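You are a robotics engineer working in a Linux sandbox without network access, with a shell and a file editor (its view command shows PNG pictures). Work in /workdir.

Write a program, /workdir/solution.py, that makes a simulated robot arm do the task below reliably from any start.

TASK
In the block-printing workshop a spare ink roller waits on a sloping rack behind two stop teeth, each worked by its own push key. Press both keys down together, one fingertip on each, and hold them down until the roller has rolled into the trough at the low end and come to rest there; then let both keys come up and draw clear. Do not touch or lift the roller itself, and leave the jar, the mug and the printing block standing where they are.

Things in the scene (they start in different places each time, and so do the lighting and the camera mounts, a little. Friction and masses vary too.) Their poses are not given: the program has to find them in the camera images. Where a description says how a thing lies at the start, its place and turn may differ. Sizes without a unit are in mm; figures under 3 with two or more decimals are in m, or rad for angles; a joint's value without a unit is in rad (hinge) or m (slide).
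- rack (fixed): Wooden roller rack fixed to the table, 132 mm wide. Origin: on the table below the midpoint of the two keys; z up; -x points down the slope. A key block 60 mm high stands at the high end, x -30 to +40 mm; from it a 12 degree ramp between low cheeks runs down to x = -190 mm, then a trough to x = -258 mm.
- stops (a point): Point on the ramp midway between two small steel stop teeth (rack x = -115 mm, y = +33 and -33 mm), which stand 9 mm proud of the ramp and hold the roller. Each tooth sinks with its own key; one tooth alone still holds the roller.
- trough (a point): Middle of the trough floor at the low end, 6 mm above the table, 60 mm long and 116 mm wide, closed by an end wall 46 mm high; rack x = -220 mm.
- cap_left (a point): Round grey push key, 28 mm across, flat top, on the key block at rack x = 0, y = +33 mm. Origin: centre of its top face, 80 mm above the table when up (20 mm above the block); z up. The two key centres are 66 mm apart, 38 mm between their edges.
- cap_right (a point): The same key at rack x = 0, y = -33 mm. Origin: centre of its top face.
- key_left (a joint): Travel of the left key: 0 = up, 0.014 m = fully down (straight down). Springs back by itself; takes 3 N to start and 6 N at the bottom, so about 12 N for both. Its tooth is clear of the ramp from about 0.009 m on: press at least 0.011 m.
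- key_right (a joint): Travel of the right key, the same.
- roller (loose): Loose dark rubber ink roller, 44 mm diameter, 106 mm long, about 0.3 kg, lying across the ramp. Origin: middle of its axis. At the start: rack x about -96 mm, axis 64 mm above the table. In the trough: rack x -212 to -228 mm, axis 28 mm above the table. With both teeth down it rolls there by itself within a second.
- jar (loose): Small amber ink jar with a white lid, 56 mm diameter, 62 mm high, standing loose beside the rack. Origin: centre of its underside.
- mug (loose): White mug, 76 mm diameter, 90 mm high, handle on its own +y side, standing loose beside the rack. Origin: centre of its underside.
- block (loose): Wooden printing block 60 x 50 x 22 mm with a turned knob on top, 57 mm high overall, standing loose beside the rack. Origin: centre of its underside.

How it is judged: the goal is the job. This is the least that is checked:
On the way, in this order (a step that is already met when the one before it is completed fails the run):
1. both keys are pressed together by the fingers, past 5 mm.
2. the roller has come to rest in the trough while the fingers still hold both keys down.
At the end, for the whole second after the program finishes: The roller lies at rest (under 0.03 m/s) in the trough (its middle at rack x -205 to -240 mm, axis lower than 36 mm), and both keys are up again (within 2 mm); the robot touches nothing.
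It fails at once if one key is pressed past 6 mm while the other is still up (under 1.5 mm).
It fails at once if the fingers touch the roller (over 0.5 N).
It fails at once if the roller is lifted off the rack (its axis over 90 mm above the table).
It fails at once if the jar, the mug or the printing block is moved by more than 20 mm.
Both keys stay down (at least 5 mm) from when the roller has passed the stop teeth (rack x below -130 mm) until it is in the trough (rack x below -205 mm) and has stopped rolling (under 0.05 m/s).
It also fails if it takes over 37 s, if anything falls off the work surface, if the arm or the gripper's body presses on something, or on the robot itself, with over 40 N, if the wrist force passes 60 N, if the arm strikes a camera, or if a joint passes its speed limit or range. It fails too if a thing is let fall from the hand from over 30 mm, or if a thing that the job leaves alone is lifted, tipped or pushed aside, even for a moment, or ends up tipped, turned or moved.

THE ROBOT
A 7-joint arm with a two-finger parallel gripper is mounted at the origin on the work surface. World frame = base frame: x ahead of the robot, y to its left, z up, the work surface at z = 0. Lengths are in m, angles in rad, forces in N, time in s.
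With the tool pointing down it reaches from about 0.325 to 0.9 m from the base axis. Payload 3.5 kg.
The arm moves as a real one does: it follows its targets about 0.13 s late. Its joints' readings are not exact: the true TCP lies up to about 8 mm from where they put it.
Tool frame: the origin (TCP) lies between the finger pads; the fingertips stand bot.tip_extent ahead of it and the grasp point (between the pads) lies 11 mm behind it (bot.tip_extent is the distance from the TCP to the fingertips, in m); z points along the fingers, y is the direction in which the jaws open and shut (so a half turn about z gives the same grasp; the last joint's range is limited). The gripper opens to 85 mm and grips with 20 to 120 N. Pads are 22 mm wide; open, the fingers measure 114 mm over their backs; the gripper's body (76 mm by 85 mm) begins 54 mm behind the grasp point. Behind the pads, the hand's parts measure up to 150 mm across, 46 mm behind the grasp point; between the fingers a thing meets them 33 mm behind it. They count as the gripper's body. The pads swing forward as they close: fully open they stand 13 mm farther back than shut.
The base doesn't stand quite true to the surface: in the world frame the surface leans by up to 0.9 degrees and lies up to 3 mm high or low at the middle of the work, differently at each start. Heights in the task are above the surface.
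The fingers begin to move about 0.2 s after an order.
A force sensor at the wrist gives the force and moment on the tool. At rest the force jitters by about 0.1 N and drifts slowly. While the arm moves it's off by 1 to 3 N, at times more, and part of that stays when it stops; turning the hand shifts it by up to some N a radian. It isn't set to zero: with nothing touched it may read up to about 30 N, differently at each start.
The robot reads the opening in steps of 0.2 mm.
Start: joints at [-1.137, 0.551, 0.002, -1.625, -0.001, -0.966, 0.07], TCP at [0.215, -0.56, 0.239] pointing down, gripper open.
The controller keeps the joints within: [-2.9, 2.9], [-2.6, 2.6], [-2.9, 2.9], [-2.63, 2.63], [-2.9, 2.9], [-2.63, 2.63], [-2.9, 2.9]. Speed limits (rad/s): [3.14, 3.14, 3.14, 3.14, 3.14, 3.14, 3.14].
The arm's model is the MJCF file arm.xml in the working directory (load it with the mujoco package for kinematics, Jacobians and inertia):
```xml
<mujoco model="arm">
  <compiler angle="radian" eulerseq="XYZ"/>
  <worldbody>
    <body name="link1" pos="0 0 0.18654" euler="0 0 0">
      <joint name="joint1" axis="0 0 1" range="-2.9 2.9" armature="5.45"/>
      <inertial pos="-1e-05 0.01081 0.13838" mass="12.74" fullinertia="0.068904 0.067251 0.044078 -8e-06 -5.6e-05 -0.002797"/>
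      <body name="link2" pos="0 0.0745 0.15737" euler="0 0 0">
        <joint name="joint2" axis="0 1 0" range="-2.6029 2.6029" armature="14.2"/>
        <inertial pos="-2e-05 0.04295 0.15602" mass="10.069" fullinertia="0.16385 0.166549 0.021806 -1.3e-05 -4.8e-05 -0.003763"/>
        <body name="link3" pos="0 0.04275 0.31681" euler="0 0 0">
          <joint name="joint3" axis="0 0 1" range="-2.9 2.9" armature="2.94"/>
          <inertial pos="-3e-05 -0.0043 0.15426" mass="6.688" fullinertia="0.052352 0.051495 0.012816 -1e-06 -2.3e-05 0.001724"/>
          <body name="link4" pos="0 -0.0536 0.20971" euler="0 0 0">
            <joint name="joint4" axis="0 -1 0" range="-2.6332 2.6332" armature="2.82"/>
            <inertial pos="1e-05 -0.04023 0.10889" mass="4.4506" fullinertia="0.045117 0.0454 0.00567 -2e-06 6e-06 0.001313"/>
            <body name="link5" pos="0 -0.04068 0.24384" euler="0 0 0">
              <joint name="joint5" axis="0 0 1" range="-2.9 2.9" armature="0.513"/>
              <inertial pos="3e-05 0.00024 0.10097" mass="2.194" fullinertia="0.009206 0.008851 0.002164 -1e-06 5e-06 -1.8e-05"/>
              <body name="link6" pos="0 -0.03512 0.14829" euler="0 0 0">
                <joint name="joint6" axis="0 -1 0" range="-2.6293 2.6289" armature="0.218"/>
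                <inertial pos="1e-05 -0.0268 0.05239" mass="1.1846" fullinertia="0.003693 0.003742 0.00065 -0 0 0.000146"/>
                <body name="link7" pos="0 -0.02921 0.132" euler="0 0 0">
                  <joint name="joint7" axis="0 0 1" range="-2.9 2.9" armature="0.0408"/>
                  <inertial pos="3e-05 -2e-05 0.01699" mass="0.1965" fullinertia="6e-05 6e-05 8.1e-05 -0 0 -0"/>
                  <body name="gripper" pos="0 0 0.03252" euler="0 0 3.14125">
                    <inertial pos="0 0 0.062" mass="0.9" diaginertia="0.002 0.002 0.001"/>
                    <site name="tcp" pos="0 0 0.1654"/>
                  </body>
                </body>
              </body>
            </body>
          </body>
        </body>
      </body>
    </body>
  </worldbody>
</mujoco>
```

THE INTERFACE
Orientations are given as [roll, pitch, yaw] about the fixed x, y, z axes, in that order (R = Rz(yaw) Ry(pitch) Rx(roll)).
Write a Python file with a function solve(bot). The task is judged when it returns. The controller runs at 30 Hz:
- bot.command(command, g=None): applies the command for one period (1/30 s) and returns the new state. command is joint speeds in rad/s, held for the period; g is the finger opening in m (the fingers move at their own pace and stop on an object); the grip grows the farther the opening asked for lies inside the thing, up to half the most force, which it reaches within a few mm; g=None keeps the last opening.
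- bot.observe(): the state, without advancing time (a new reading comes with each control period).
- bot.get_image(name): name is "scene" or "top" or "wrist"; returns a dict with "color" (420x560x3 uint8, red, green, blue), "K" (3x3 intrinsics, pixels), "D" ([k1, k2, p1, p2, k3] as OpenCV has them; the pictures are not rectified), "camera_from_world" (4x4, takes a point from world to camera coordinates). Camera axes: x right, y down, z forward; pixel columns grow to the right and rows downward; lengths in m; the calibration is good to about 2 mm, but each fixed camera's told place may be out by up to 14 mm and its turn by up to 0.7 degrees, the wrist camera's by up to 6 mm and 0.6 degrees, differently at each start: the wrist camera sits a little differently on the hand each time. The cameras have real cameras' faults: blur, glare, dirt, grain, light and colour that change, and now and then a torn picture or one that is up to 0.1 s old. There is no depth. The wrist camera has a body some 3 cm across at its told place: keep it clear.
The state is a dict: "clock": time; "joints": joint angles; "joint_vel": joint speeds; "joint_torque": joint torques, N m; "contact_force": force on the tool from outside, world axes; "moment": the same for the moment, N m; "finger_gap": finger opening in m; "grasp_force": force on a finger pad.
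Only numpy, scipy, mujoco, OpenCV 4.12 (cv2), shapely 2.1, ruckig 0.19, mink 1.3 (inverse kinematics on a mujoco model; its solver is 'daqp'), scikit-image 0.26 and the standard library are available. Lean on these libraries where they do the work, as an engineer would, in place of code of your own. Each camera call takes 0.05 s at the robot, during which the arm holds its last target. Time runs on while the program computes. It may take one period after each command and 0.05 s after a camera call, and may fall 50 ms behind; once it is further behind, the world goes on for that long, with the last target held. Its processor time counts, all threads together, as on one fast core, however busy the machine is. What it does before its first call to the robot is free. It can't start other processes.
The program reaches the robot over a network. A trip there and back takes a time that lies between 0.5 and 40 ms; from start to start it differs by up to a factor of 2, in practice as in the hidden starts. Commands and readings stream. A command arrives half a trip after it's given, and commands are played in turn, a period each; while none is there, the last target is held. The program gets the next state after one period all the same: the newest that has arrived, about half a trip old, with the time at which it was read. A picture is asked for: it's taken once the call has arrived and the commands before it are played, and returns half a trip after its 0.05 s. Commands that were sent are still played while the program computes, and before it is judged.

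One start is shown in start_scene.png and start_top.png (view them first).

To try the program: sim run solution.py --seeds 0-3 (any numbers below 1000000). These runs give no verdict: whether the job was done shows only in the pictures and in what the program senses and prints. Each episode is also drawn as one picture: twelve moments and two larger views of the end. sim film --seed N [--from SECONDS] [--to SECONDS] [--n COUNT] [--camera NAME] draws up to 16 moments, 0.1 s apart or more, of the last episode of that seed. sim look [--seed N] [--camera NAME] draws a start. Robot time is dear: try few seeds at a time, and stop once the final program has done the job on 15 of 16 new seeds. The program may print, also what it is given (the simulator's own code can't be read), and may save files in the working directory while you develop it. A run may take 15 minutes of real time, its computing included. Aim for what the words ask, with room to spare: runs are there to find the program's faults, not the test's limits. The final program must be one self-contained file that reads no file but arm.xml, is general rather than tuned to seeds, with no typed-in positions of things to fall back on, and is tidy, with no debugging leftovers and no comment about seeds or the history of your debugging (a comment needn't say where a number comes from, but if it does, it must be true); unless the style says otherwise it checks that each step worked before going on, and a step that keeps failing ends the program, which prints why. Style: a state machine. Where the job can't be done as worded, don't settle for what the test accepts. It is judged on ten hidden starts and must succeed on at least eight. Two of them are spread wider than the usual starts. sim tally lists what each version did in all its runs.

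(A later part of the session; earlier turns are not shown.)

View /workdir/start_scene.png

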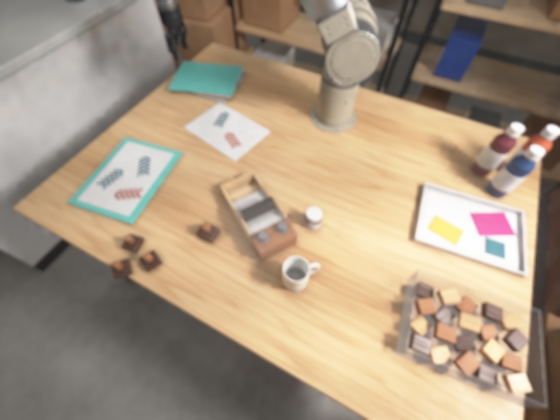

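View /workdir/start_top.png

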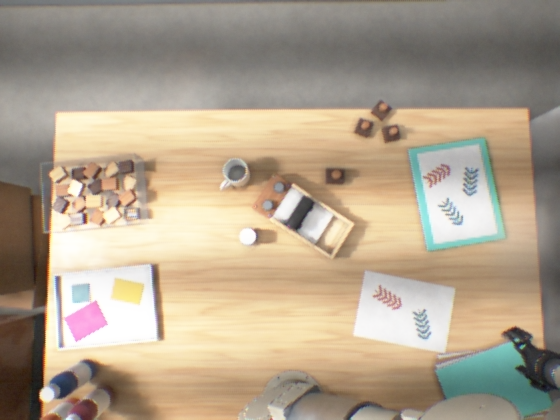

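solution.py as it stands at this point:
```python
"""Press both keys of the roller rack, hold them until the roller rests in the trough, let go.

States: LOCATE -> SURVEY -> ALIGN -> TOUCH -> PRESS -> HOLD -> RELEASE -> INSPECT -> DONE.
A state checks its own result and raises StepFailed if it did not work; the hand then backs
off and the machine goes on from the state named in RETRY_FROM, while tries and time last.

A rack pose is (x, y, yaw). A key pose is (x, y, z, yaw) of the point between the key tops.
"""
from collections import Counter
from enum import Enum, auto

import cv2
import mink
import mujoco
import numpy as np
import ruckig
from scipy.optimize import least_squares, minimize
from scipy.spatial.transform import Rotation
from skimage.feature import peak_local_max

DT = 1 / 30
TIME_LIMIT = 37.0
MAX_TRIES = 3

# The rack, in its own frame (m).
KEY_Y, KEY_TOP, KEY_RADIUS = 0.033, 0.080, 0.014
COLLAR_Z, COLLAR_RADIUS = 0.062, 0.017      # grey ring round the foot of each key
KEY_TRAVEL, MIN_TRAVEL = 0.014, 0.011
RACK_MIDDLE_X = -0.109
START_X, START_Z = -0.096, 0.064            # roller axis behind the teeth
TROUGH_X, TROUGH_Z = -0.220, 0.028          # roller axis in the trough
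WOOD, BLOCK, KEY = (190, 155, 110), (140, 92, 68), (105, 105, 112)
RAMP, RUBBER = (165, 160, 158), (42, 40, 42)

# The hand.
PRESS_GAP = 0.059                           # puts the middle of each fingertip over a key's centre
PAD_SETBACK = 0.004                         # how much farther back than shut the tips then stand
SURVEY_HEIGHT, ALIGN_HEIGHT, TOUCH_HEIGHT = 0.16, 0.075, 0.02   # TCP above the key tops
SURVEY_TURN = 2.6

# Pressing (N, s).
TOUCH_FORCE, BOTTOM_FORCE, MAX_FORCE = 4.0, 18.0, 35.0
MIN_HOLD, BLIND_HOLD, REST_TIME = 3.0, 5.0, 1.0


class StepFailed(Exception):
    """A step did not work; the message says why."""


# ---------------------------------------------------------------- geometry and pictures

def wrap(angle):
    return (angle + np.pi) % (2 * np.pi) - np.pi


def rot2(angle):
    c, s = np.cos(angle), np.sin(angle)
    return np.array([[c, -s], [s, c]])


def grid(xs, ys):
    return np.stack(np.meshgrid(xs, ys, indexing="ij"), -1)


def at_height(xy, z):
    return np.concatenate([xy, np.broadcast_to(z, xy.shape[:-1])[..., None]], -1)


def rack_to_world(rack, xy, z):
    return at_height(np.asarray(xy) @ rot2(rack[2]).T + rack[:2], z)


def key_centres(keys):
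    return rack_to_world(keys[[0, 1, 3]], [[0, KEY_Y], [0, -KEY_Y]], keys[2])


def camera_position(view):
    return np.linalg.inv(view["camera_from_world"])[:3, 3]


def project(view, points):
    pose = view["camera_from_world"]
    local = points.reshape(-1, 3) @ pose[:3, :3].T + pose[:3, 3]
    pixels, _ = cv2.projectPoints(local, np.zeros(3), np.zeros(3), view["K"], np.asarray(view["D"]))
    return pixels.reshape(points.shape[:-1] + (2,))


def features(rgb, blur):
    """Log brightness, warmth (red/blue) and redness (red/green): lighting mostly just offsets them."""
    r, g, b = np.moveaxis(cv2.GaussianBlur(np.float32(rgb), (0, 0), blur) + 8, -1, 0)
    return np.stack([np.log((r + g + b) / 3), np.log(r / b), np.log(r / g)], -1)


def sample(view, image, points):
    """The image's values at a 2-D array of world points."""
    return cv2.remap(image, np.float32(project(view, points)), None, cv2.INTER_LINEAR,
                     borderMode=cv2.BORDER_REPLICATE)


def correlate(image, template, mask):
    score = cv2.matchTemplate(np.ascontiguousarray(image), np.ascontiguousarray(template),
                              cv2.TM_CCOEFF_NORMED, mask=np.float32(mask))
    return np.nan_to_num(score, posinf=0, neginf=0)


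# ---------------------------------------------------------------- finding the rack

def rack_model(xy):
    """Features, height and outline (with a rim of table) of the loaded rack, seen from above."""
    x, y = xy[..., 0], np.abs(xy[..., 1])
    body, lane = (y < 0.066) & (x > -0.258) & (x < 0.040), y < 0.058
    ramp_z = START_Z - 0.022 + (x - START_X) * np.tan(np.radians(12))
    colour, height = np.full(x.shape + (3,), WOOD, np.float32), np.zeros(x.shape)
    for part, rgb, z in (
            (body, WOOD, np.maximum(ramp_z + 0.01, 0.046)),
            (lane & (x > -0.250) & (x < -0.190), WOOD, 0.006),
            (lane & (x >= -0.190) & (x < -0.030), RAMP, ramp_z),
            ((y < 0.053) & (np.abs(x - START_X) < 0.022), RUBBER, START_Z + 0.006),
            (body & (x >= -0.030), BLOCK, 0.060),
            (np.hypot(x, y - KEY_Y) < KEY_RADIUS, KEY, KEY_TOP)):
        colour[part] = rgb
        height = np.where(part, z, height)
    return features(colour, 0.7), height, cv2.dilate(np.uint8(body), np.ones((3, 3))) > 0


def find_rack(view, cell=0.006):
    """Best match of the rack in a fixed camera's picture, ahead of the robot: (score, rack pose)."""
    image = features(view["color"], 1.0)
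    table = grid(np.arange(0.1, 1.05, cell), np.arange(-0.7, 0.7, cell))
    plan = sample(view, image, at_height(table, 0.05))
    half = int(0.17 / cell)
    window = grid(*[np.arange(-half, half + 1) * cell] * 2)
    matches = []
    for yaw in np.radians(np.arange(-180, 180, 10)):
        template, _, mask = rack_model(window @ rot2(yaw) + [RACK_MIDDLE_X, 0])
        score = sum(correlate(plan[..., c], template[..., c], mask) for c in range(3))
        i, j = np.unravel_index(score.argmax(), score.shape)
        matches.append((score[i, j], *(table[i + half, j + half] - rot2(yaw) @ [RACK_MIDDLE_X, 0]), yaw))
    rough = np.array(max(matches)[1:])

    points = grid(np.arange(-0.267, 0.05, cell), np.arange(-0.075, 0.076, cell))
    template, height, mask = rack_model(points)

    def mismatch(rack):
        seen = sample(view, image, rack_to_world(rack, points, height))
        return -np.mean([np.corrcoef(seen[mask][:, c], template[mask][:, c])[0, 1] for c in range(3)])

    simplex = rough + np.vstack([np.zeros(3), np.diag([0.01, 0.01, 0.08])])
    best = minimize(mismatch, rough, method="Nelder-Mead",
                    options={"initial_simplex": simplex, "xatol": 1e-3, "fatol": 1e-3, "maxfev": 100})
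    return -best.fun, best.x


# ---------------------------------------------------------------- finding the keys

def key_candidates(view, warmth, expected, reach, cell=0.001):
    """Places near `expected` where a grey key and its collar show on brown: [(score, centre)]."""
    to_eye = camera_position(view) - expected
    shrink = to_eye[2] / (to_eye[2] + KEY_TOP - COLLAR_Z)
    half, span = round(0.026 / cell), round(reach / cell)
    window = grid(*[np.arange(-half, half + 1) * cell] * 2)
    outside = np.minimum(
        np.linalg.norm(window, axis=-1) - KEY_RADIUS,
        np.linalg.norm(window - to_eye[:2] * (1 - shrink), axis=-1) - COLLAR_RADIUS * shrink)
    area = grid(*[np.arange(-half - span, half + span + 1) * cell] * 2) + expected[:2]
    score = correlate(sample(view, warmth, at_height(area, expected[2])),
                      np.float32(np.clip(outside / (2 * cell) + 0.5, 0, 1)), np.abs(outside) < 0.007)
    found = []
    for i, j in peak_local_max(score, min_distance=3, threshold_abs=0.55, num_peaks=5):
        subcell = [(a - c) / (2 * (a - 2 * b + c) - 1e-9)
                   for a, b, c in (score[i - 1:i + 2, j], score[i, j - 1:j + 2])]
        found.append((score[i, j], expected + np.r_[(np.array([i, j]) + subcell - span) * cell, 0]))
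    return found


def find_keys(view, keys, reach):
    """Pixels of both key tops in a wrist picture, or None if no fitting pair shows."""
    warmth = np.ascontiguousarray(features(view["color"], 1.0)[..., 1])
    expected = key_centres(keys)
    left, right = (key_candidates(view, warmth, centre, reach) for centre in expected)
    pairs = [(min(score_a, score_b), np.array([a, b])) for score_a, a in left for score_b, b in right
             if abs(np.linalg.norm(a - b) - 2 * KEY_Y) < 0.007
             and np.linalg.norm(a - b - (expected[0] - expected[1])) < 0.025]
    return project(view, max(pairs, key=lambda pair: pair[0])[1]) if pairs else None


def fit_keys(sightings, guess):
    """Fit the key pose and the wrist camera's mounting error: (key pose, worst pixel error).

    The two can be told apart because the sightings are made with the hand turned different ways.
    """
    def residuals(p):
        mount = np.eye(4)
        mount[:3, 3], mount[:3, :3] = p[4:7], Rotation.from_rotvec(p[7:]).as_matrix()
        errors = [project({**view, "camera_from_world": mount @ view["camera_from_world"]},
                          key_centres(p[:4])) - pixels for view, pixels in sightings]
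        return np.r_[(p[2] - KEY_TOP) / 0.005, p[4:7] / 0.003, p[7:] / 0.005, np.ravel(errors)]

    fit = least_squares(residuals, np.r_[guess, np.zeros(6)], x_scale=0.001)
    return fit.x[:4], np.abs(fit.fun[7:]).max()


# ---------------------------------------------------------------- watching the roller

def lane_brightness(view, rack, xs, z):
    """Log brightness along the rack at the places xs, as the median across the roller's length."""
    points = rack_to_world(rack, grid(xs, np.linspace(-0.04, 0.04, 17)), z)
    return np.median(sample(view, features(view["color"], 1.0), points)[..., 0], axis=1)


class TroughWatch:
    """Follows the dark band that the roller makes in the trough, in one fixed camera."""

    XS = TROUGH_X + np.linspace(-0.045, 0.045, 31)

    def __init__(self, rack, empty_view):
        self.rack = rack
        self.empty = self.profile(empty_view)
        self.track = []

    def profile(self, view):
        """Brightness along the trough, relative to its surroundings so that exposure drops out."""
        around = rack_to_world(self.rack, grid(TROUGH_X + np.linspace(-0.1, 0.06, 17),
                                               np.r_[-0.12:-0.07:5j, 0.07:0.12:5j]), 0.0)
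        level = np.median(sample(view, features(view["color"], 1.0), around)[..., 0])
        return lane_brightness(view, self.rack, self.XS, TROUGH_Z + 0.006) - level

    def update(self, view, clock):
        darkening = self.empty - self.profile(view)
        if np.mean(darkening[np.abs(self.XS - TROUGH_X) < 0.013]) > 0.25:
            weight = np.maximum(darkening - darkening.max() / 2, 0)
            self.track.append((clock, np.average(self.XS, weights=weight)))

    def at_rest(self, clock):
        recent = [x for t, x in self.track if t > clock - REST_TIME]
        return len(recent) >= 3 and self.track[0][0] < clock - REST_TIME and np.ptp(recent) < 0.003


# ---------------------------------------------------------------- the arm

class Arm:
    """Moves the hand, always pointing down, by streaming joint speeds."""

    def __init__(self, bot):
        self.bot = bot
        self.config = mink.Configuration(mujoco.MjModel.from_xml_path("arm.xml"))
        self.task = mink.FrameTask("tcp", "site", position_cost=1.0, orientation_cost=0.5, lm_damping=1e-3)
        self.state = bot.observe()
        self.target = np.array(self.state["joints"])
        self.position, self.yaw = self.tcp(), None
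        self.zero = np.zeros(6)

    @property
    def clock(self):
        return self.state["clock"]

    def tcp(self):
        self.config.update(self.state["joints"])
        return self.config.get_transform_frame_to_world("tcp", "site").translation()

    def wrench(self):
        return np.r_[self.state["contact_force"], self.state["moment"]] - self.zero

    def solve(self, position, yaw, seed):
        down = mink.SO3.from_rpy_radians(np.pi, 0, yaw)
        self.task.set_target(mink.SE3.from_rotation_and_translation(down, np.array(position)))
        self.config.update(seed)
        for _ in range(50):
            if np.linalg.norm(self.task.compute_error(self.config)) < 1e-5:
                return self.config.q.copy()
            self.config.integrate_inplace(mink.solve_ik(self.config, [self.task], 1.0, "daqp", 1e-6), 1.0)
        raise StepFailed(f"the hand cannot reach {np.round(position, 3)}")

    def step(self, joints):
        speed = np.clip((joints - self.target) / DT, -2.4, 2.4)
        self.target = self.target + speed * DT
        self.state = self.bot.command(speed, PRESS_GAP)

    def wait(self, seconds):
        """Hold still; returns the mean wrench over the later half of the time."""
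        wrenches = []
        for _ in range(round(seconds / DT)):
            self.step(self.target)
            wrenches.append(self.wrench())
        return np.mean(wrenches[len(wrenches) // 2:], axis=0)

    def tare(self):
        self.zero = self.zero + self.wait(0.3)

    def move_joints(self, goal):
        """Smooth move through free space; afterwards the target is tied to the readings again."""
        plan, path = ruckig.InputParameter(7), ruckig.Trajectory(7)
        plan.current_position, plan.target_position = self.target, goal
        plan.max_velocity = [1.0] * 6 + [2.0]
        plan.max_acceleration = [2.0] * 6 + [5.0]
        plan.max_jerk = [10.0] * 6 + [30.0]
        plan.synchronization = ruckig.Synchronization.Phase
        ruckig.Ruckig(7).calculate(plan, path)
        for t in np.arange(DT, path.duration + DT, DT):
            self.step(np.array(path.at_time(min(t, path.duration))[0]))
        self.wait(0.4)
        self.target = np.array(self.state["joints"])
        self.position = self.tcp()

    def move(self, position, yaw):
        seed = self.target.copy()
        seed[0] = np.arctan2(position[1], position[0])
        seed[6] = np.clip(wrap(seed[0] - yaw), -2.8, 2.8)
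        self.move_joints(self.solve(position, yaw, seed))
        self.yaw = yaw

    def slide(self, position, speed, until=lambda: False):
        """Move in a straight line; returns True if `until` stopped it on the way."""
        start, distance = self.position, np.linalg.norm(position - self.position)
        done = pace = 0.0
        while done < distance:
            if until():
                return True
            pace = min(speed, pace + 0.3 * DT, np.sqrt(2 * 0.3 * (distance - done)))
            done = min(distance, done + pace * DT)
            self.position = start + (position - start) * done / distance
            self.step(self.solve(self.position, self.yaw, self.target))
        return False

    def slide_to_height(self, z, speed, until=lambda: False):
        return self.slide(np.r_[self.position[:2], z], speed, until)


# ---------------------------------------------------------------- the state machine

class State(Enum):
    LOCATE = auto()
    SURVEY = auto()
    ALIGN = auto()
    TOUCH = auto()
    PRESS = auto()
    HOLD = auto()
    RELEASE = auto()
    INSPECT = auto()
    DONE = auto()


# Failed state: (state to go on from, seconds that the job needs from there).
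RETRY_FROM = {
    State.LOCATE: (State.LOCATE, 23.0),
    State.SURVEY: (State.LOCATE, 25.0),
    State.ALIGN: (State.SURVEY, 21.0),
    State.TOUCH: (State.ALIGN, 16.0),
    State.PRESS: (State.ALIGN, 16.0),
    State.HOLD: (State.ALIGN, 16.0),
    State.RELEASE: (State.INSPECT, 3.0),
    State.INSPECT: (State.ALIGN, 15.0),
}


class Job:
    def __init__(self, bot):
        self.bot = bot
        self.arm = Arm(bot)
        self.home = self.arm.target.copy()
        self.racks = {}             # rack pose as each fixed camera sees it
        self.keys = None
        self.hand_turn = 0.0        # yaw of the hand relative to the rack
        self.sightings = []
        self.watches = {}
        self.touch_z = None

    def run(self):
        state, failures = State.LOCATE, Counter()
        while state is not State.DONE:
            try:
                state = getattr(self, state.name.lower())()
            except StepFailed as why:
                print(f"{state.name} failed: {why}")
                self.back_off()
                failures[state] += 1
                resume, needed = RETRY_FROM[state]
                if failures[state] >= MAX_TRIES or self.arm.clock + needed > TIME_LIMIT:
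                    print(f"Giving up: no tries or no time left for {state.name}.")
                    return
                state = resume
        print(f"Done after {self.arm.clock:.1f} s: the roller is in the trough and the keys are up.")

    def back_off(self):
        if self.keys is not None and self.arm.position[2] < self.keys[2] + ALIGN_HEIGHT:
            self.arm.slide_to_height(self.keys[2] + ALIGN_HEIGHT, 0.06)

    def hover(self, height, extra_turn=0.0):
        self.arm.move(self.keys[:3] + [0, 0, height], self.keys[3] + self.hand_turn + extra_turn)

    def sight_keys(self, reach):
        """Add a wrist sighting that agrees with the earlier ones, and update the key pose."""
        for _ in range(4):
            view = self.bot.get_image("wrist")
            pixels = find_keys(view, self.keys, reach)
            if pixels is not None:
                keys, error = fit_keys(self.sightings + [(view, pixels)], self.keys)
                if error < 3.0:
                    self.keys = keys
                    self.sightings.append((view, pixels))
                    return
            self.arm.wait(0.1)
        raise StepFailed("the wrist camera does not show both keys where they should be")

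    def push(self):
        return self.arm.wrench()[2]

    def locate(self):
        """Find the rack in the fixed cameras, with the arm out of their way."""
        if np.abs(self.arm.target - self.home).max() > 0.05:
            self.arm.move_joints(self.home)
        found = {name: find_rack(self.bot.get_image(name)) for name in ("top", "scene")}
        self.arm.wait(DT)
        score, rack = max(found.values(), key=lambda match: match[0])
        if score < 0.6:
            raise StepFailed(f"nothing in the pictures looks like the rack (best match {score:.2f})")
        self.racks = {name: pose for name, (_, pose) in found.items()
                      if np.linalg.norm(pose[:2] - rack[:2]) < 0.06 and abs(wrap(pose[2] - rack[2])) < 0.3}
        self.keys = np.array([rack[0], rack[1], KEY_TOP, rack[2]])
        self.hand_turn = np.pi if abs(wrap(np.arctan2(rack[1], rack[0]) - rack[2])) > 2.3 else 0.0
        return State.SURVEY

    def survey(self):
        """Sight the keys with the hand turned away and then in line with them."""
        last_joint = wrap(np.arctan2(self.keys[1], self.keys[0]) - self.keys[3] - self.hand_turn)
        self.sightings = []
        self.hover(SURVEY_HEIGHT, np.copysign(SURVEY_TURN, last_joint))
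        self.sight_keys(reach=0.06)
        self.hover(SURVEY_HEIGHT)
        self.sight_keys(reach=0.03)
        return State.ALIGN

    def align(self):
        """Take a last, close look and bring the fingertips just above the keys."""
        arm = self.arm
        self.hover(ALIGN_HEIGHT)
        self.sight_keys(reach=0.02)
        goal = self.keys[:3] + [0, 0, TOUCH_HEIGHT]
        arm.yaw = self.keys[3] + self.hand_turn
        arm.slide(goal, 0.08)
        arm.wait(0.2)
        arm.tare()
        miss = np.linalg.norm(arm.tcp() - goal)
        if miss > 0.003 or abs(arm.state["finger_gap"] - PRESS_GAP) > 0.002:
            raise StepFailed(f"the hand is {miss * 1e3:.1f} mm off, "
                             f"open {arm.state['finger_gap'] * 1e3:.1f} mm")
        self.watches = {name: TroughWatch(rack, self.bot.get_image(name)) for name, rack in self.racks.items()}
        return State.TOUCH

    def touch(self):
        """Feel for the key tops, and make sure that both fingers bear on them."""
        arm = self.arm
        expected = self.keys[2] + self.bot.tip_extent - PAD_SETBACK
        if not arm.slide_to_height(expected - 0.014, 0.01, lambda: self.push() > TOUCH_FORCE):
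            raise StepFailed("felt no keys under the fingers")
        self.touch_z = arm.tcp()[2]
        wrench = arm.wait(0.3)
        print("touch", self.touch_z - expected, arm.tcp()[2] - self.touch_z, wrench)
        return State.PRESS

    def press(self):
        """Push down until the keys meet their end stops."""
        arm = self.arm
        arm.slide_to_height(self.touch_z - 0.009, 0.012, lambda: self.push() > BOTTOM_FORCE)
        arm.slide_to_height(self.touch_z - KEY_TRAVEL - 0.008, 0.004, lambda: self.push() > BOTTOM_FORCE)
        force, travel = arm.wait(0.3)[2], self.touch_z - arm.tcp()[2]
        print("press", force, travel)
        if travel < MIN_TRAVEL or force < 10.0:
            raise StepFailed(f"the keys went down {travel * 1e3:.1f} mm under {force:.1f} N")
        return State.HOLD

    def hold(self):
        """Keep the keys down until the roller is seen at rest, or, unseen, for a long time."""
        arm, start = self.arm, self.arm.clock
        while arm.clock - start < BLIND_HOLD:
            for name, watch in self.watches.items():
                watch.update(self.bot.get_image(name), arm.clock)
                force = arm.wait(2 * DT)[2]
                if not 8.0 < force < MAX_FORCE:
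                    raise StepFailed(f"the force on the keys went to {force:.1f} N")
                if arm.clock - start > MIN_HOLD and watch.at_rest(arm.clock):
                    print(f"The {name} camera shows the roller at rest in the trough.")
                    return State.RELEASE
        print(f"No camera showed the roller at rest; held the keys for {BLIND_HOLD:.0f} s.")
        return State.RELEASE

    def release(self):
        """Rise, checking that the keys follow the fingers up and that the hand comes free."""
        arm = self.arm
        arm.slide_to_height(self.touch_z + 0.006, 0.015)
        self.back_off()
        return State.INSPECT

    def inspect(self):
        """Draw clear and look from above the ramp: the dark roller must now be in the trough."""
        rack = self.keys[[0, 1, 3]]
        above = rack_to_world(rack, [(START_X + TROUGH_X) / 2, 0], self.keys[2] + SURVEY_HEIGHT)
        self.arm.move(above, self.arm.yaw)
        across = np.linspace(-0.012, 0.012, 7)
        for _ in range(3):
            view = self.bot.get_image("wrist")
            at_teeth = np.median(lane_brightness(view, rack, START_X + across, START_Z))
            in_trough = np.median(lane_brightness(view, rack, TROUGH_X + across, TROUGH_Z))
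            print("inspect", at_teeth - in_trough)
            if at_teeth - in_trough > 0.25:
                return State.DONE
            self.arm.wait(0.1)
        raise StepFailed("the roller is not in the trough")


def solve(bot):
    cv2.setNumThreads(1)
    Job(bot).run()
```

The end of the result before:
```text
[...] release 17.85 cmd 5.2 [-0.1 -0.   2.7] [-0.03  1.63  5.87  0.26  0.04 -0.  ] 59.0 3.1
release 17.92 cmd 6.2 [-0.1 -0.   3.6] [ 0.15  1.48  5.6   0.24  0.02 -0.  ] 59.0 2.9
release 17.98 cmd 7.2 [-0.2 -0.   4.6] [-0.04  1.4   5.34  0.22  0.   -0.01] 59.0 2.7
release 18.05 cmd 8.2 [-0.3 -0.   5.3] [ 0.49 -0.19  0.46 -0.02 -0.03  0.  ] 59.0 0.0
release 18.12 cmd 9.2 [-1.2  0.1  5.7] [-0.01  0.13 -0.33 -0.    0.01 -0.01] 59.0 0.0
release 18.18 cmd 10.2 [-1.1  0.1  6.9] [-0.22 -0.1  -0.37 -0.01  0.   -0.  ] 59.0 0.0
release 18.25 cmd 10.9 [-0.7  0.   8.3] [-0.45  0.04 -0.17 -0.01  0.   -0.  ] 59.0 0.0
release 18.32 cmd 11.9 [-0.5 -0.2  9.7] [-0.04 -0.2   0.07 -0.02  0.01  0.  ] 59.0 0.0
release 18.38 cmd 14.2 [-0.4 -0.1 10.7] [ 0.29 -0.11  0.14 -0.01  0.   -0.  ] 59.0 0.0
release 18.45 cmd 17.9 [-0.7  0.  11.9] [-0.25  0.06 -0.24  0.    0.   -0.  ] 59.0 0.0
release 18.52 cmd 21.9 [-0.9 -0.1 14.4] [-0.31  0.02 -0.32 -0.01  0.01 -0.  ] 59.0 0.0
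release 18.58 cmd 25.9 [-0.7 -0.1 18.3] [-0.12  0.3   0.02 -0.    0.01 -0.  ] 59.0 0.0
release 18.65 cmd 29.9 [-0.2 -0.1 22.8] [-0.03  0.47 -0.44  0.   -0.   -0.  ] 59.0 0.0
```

```bash
cd /workdir; sim film --seed 0 --from 10 --to 14 --n 4 --camera wrist
python3 - <<'E'
s=open('solution.py').read()
def rep(a,b):
    global s
    assert s.count(a)==1,a
    s=s.replace(a,b)
def between(a,b,new):
    global s
    i=s.index(a);j=s.index(b,i);s=s[:i]+new+s[j:]
rep("TIME_LIMIT = 37.0","TIME_LIMIT = 36.0                           # a second short of the task's limit")
between("SURVEY_TURN = 2.6","\n\nclass StepFailed",'''SURVEY_TURN = 2.6
VIEW_SHIFTS = ((0, 0), (-0.03, 0.02), (-0.02, -0.03))           # tried in turn against glare and dirt

# Pressing (m, N, s).
CHECK_DEPTH = 0.0025                        # one key alone may safely go down this far
PAD_TOUCH_FORCE = 0.8
BOTH_KEYS_FORCE = 4.5                       # between one key's starting force and two keys'
HOLD_FORCE, BOTTOM_FORCE, MAX_FORCE = 10.0, 18.0, 35.0
MIN_HOLD, BLIND_HOLD, REST_TIME = 2.5, 5.0, 1.0
''')
rep("(key pose, worst pixel error).","(key pose, worst misfit).")
rep("    The two can be told apart because the sightings are made with the hand turned different ways.\n",
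    "    The two can be told apart because the sightings are made with the hand turned different ways.\n    The misfit is in pixels for the sightings and in standard deviations for the height and the mount.\n")
rep("np.abs(fit.fun[7:]).max()","np.abs(fit.fun).max()")
between("RETRY_FROM = {","\n\nclass Job",'''RETRY_FROM = {
    State.LOCATE: (State.LOCATE, 23.0),
    State.SURVEY: (State.LOCATE, 25.0),
    State.ALIGN: (State.SURVEY, 21.0),
    State.TOUCH: (State.SURVEY, 21.0),
    State.PRESS: (State.ALIGN, 16.0),
    State.HOLD: (State.ALIGN, 16.0),
    State.RELEASE: (State.ALIGN, 16.0),
    State.INSPECT: (State.ALIGN, 16.0),
}
''')
between("    def back_off","    def locate",'''    def back_off(self):
        if self.keys is not None and self.arm.position[2] < self.keys[2] + ALIGN_HEIGHT:
            self.arm.slide_to_height(self.keys[2] + ALIGN_HEIGHT, 0.12)

    def sight_keys(self, height, reach, turn=0.0, shift=(0, 0)):
        """Look from above the keys; keep the sighting and return True if it fits the earlier ones."""
        yaw = self.keys[3] + self.hand_turn + turn
        self.arm.move(self.keys[:3] + np.r_[rot2(yaw) @ shift, height], yaw)
        for _ in range(2):
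            view = self.bot.get_image("wrist")
            pixels = find_keys(view, self.keys, reach)
            sightings = self.sightings + [(view, pixels)]
            keys, misfit = (None, np.inf) if pixels is None else fit_keys(sightings, self.keys)
            self.arm.wait(2 * DT)
            if misfit < 3.5:
                self.keys, self.sightings = keys, sightings
                return True
        return False

    def push(self):
        return self.arm.wrench()[2]

    def check_both_keys_bear(self, speed):
        """Stop just below the key tops, where only two keys together push back hard enough."""
        self.arm.slide_to_height(self.touch_z - CHECK_DEPTH, speed, lambda: self.push() > MAX_FORCE)
        force = self.arm.wait(0.4)[2]
        if not BOTH_KEYS_FORCE < force < HOLD_FORCE:
            raise StepFailed(f"{force:.1f} N just below the key tops is not the spring force of two keys")

''')
between("        self.hover(SURVEY_HEIGHT, np","        return State.ALIGN",'''        for turn, reach in ((np.copysign(SURVEY_TURN, last_joint), 0.06), (0.0, 0.03)):
            if not any(self.sight_keys(SURVEY_HEIGHT, reach, turn, shift) for shift in VIEW_SHIFTS):
                raise StepFailed("the wrist camera does not show both keys where they should be")
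''')
rep('''        self.hover(ALIGN_HEIGHT)
        self.sight_keys(reach=0.02)
''','''        if not self.sight_keys(ALIGN_HEIGHT, reach=0.02):
            print("The close look was unclear; going by the survey.")
''')
between("        if not arm.slide_to_height(expected","        return State.PRESS",'''        if not arm.slide_to_height(expected - 0.014, 0.01, lambda: (
                arm.state["grasp_force"] > PAD_TOUCH_FORCE or self.push() > BOTH_KEYS_FORCE)):
            raise StepFailed("felt no keys under the fingers")
        self.touch_z = arm.tcp()[2]
        self.check_both_keys_bear(0.01)
''')
rep('''        print("press", force, travel)
''','')
rep("force < 10.0:","force < HOLD_FORCE:")
rep("self.touch_z - 0.009, 0.012","self.touch_z - MIN_TRAVEL, 0.012")
rep("8.0 < force","HOLD_FORCE < force")
between("        arm = self.arm\n        arm.slide_to_height(self.touch_z + 0.006","        return State.INSPECT",'''        self.check_both_keys_bear(0.02)
        self.arm.slide_to_height(self.touch_z + 0.004, 0.02)
        self.back_off()
        if self.arm.state["grasp_force"] > PAD_TOUCH_FORCE:
            raise StepFailed("the fingers still touch something")
''')
rep('''            print("inspect", at_teeth - in_trough)
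''','')
open('solution.py','w').write(s)
E
cat > dev/sum.py <<'E'
import sys,pickle;sys.path.insert(0,'.')
from solution import *
np.set_printoptions(precision=2,suppress=True,linewidth=200)
class B:
    def observe(s):return {'joints':np.zeros(7)}
arm=Arm(B());tiles=[]
for f in sys.argv[1:]:
    d=pickle.load(open(f,'rb'));k=d['keys'];S=d['S']
    def st(tag,n=5):
        L=[s for s,p,t in S if t==tag][-n:];arm.state=L[-1]
        return np.mean([s['contact_force'] for s in L],0),arm.tcp()
    f0,_=st('align');f1,p1=st('touch');f2,p2=st('hold')
    free=[(s['contact_force']-f0)[2] for s,p,t in S if t=='touch' and s['grasp_force']<.05]
    W=[v for n,v,c,t in d['I'] if n=='wrist' and t in('survey','align')]
    sc=[]
    for v in W:
        w=np.ascontiguousarray(features(v['color'],1.)[...,1])
        sc.append(min(max([c[0] for c in key_candidates(v,w,e,.02)],default=0) for e in key_centres(k)))
    v=[v for n,v,c,t in d['I'] if t=='inspect'][-1];a=np.linspace(-.012,.012,7);r=k[[0,1,3]]
    ins=np.median(lane_brightness(v,r,START_X+a,START_Z))-np.median(lane_brightness(v,r,TROUGH_X+a,TROUGH_Z))
    print(f[5:],'touch dz %.1f'%((d['touch_z']-k[2]-.004)*1e3),'free %.1f'%np.abs(free[:-1]).max(),'F1 %.1f'%(f1-f0)[2],'F2',f2-f0,'trav %.1f'%((d['touch_z']-p2[2])*1e3),'xy',(p2-k[:3])[:2]*1e3,'sc',np.array(sc),'ins %.2f'%ins)
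    top=[v for n,v,c,t in d['I'] if t=='hold' and n=='top'][-1]
    row=[cv2.resize(top['color'][90:300,140:420],(400,300)),cv2.resize(v['color'],(400,300))]
    if d.get('held') is not None: row.insert(0,cv2.resize(d['held']['color'][150:360,140:420],(400,300)))
    tiles.append(np.hstack(row))
if len(tiles)%2:tiles.append(tiles[0]*0)
cv2.imwrite('m.png',np.vstack([np.hstack(tiles[i:i+2]) for i in range(0,len(tiles),2)])[...,::-1])
E
python3 - <<'E'
s=open('/workdir/dev/wrap.py').read()
s=s.replace("L.tag=n;","L.tag=n; H[0]=bot.get_image('wrist') if n=='release' else H[0];").replace("T=[]","T=[]; H=[None]").replace("dict(S=","dict(held=H[0],S=")
open('/workdir/dev/wrap.py','w').write(s)
E
rm data/r_*; cat solution.py dev/wrap.py > dev/run.py; sim run dev/run.py --seeds 10,24,7,1 | grep -v drawn; python3 dev/sum.py data/r_*
```

View /workdir/m.png

```text
picture: /workdir/pics/part_0_0.png
seed 10: ran (21.07 s, 1.18 s of it while the program computed)
  peaks (forces smoothed over 0.04 s; joint_speed as a share of its limit): {'wrist_N': 21.55, 'joint_speed': 0.64}
  printed:
    The scene camera shows the roller at rest in the trough.
    Done after 19.7 s: the roller is in the trough and the keys are up.
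    data/r_686_-29.pkl locate@0.0 survey@1.3 align@6.1 touch@8.9 press@10.9 hold@13.3 release@15.9 inspect@18.4 [ 0.6864 -0.0297  0.0753  0.6043] {'top': array([ 0.6889, -0.0186,  0.6023]), 'scene': array([ 0.6922, -0.0102,  0.6015])} 0.08258878547351414
    {'top': (11, array([-222.8, -222.7, -222.9, -222.7, -222.7, -222.5, -222.6, -222.8, -222.8, -222.7, -222.4])), 'scene': (11, array([-203. , -202.8, -203. , -202.4, -203.1, -202.5, -202.9, -202.5, -202.8, -203. , -202. ]))}
seed 24: ran (20.97 s, 1.2 s of it while the program computed)
  peaks (forces smoothed over 0.04 s; joint_speed as a share of its limit): {'wrist_N': 22.75, 'joint_speed': 0.64}
  printed:
    The scene camera shows the roller at rest in the trough.
    Done after 19.6 s: the roller is in the trough and the keys are up.
    data/r_561_-23.pkl locate@0.0 survey@1.3 align@6.2 touch@9.0 press@11.1 hold@13.3 release@15.9 inspect@18.3 [ 0.5613 -0.0231  0.076   0.9807] {'top': array([ 0.5548, -0.0004,  0.9821]), 'scene': array([ 0.5676, -0.0097,  0.9545])} 0.08246567345094905
    {'top': (11, array([-217.3, -217.3, -217.3, -217.3, -217.2, -217.2, -217.3, -217.2, -217.3, -217.2, -217.3])), 'scene': (11, array([-205.1, -205. , -204.9, -204.8, -204.7, -204.7, -204.8, -204.9, -205. , -205.1, -205.1]))}
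seed 7: ran (21.65 s, 1.18 s of it while the program computed)
  peaks (forces smoothed over 0.04 s; joint_speed as a share of its limit): {'wrist_N': 21.41, 'joint_speed': 0.64}
  printed:
    The scene camera shows the roller at rest in the trough.
    Done after 20.3 s: the roller is in the trough and the keys are up.
    data/r_611_255.pkl locate@0.0 survey@1.3 align@6.5 touch@9.3 press@11.5 hold@13.9 release@16.4 inspect@18.9 [0.6114 0.2557 0.0811 0.6854] {'top': array([0.6118, 0.2624, 0.6751]), 'scene': array([0.5979, 0.2741, 0.6589])} 0.08659379944960757
    {'top': (11, array([-224.6, -224.6, -224.5, -224.6, -224.5, -224.6, -224.6, -224.6, -224.6, -224.5, -224.6])), 'scene': (11, array([-207.9, -207.8, -207.8, -207.8, -207.9, -207.9, -207.9, -207.9, -207.9, -207.9, -207.9]))}
seed 1: ran (21.44 s, 1.2 s of it while the program computed)
  peaks (forces smoothed over 0.04 s; joint_speed as a share of its limit): {'wrist_N': 23.06, 'joint_speed': 0.64}
  printed:
    The scene camera shows the roller at rest in the trough.
    Done after 20.1 s: the roller is in the trough and the keys are up.
    data/r_555_84.pkl locate@0.0 survey@1.3 align@6.4 touch@9.2 press@11.5 hold@13.7 release@16.3 inspect@18.7 [0.5558 0.0843 0.0782 1.4464] {'top': array([0.5453, 0.1072, 1.4548]), 'scene': array([0.5646, 0.0897, 1.4372])} 0.08316405768057117
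    {'top': (11, array([-217.2, -217.1, -217.1, -217.1, -217.1, -217.1, -217.2, -217.1, -217.1, -217.1, -217.1])), 'scene': (11, array([-209.4, -209.4, -209.4, -209.2, -209.3, -209.3, -209.3, -209.3, -209.4, -209.5, -209.4]))}
4 run
r_555_84.pkl touch dz 0.9 free 0.3 F1 5.4 F2 [-4.59  1.54 22.66] trav 14.2 xy [-0.26 -0.34] sc [0.96 0.96 0.96] ins 1.31
r_561_-23.pkl touch dz 2.4 free 0.3 F1 5.7 F2 [-4.36  3.09 22.15] trav 14.0 xy [-0.12 -0.43] sc [0.94 0.93 0.93] ins 1.14
r_611_255.pkl touch dz 1.5 free 0.5 F1 5.8 F2 [-5.97 -0.35 20.92] trav 14.1 xy [0.05 0.06] sc [0.95 0.95 0.95] ins 0.96
r_686_-29.pkl touch dz 3.2 free 0.5 F1 5.3 F2 [-4.93  2.21 20.69] trav 14.1 xy [-0.12 -0.02] sc [0.97 0.96 0.96] ins 1.19
```

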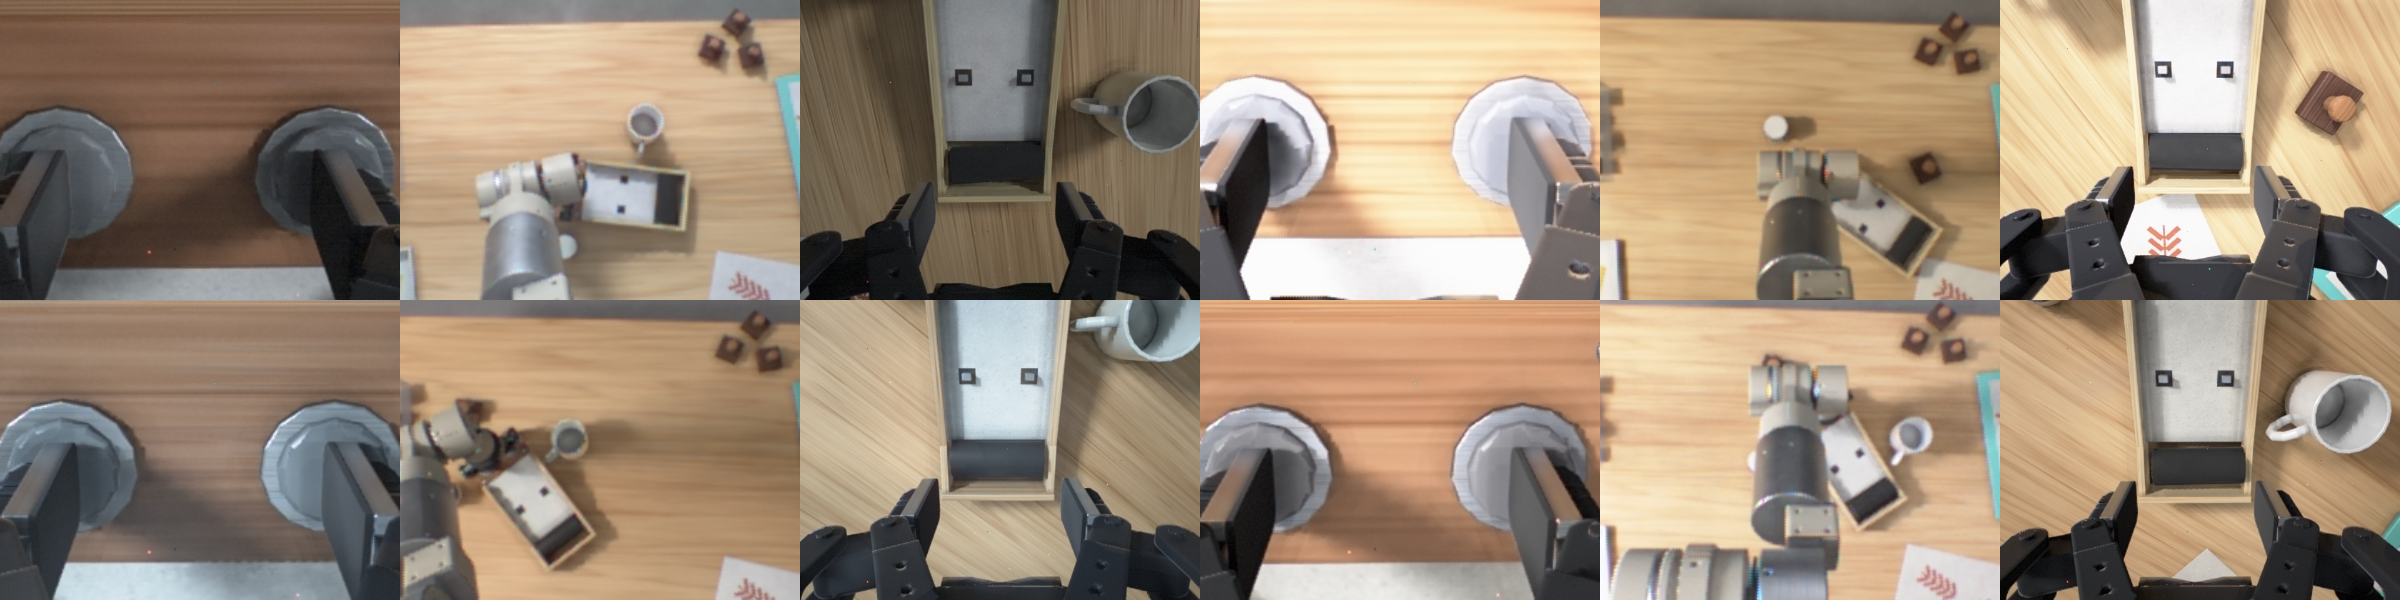

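```bash
cd /workdir; python3 - <<'E'
s=open('solution.py').read()
def rep(a,b):
    global s
    assert s.count(a)==1,a
    s=s.replace(a,b)
rep("BOTH_KEYS_FORCE = 4.5","BOTH_KEYS_FORCE = 4.2")
rep('''    def solve(self, position''','''    def hides(self, point, eye):
        """Whether the arm stands in the line of sight from `eye` to `point`."""
        tcp = self.tcp()
        chain = np.vstack([self.config.data.xpos[1:], tcp])
        spine = np.linspace(chain[:-1], chain[1:], 12).reshape(-1, 3)
        ray = (point - eye) / np.linalg.norm(point - eye)
        return np.linalg.norm(np.cross(spine - eye, ray), axis=1).min() < 0.05

    def solve(self, position''')
rep('''        self.watches = {name: TroughWatch(rack, self.bot.get_image(name)) for name, rack in self.racks.items()}
''','')
rep('''        arm = self.arm
        arm.slide_to_height(self.touch_z - MIN''','''        arm = self.arm
        self.watch_trough()
        arm.slide_to_height(self.touch_z - MIN''')
rep('''    def push(self):''','''    def watch_trough(self):
        """Note how the empty trough looks in each fixed camera that can see past the arm."""
        trough = rack_to_world(self.keys[[0, 1, 3]], [TROUGH_X, 0], TROUGH_Z)
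        views = {name: self.bot.get_image(name) for name in self.racks}
        self.watches = {name: TroughWatch(self.racks[name], view) for name, view in views.items()
                        if not self.arm.hides(trough, camera_position(view))}

    def push(self):''')
i=s.index("            for name, watch in self.watches.items():");j=s.index('        print(f"No camera')
s=s[:i]+'''            force = arm.wait(4 * DT)[2]
            if not HOLD_FORCE < force < MAX_FORCE:
                raise StepFailed(f"the force on the keys went to {force:.1f} N")
            for name, watch in self.watches.items():
                watch.update(self.bot.get_image(name), arm.clock)
                if arm.clock - start > MIN_HOLD and watch.at_rest(arm.clock):
                    print(f"The {name} camera shows the roller at rest in the trough.")
                    return State.RELEASE
'''+s[j:]
open('solution.py','w').write(s)
E
cat > dev/t5.py <<'E'
import sys,pickle,glob;sys.path.insert(0,'.')
from solution import *
np.set_printoptions(precision=2,suppress=True,linewidth=200)
class B:
    tip_extent=.008
    def __init__(s):s.q=np.array([-1.137,.551,.002,-1.625,-.001,-.966,.07]);s.t=0;s.Q=[];s.v=0
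    def observe(s):return {'joints':s.q.copy(),'clock':s.t,'contact_force':np.zeros(3),'moment':np.zeros(3)}
    def command(s,c,g):s.q=s.q+c*DT;s.t+=DT;s.Q.append(s.q);s.v=max(s.v,abs(c).max());return s.observe()
arm=Arm(B());rng=np.random.default_rng(0);T=[]
for f in sorted(glob.glob('data/r_*')):
    d=pickle.load(open(f,'rb'));k=d['keys']
    arm.state=[s for s,p,t in d['S'] if t=='touch'][-1]
    tr=rack_to_world(k[[0,1,3]],[TROUGH_X,0],TROUGH_Z)
    V={n:v for n,v,c,t in d['I'] if t=='hold'}
    print(f,{n:arm.hides(tr,camera_position(v)) for n,v in V.items()})
    W=[v for n,v,c,t in d['I'] if n=='wrist' and t in('survey','align')]
    for name,fn in dict(base=lambda c:c,x15=lambda c:c*1.5,x2=lambda c:c*2.,dark=lambda c:c*.25+rng.normal(0,4,c.shape),haze=lambda c:c*.25+170+rng.normal(0,4,c.shape),blur=lambda c:cv2.GaussianBlur(c,(0,0),4)).items():
        g=k+[.025,-.02,0,.08];g[2]=.08;S=[];o=[]
        for v,reach in zip(W,(.06,.03,.02)):
            v={**v,'color':np.uint8(np.clip(fn(v['color']*1.),0,255))};px=find_keys(v,g,reach)
            if px is None:o.append(None);continue
            S.append((v,px));g,m=fit_keys(S,g);o.append(round(float(m),1))
        print('   ',name,o,(g-k)*1e3)
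worst=[]
for n in range(60):
    b=B();a=Arm(b);p=np.array([rng.uniform(.48,.8),rng.uniform(-.3,.35),.08]);yaw=rng.uniform(-.5,2.2)
    ht=np.pi if abs(wrap(np.arctan2(p[1],p[0])-yaw))>2.3 else 0
    lj=wrap(np.arctan2(p[1],p[0])-yaw-ht)
    try:
        a.move(p+[0,0,.16],yaw+ht+np.copysign(2.6,lj));n1=len(b.Q);a.move(p+[0,0,.16],yaw+ht);a.move(p+[0,0,.075],yaw+ht);a.slide(p-[0,0,.02],.08);a.slide(p+[0,0,.075],.1)
        a.move(rack_to_world(np.r_[p[:2],yaw],[-.158,0],.24),yaw+ht)
    except StepFailed as e:print(p,yaw,e);continue
    Q=np.array(b.Q);z=[]
    for q in Q[:n1]:a.state={'joints':q};z.append(a.tcp()[2])
    worst.append(np.r_[np.abs(Q).max(0),b.v,-min(z),b.t])
print(np.max(worst,0))
E
python3 dev/t5.py
```

```text
data/r_555_84.pkl {'top': np.False_, 'scene': np.False_}
    base [0.2, 1.3, 1.4] [ 0.55 -1.11  0.49 -0.38]
    x15 [0.2, 1.3, 1.4] [ 0.56 -1.1   0.5  -0.42]
    x2 [0.2, 1.3, 1.4] [ 0.57 -1.1   0.52 -0.64]
    dark [0.3, 1.3, 1.3] [ 0.48 -1.09  0.51 -0.29]
    haze [0.2, 1.4, 1.4] [ 0.57 -1.19  0.13  0.74]
    blur [0.3, 1.3, 1.3] [ 0.51 -1.08  1.03 -0.22]
data/r_561_-23.pkl {'top': np.False_, 'scene': np.False_}
    base [0.3, 1.6, 1.7] [ 0.52 -1.11  0.22 -0.32]
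    x15 [None, None, None] [ 25.   -20.     3.98  80.  ]
    x2 [None, None, None] [ 25.   -20.     3.98  80.  ]
    dark [0.3, 1.6, 1.6] [ 0.5  -1.12  0.23 -0.46]
    haze [0.3, 1.6, 1.6] [ 0.51 -1.37  0.1   0.01]
    blur [0.3, 1.6, 1.6] [ 0.49 -0.82  0.27 -2.41]
data/r_611_255.pkl {'top': np.False_, 'scene': np.False_}
    base [0.3, 0.6, 0.9] [ 0.4  -0.71  0.24 -0.45]
    x15 [0.1, 0.6, 0.9] [ 0.45 -0.95 -0.08 -0.38]
    x2 [0.2, 0.6, 0.9] [ 0.6  -1.25 -0.2   3.  ]
    dark [0.3, 0.6, 0.9] [ 0.41 -0.79  0.07 -0.85]
    haze [0.3, 0.6, 0.8] [ 0.37 -0.52  0.1  -0.95]
    blur [0.5, 0.6, 0.9] [ 0.43 -0.7   0.68 -0.34]
data/r_686_-29.pkl {'top': np.False_, 'scene': np.True_}
    base [0.4, 1.4, 1.5] [ 0.36 -0.84  0.17 -0.45]
    x15 [0.4, 1.4, 1.5] [ 0.3  -0.74  0.45 -0.89]
    x2 [0.5, 1.4, 1.5] [-0.08 -0.34  0.41 -2.38]
    dark [0.5, 1.4, 1.5] [ 0.38 -0.92  0.12 -1.68]
    haze [0.4, 1.4, 1.5] [ 0.43 -1.04  0.26  0.19]
    blur [0.3, 1.4, 1.5] [ 0.33 -0.81  0.27 -0.49]
[ 1.14  1.14  0.23  2.25  0.19  1.46  2.71  2.   -0.23 10.47]
```

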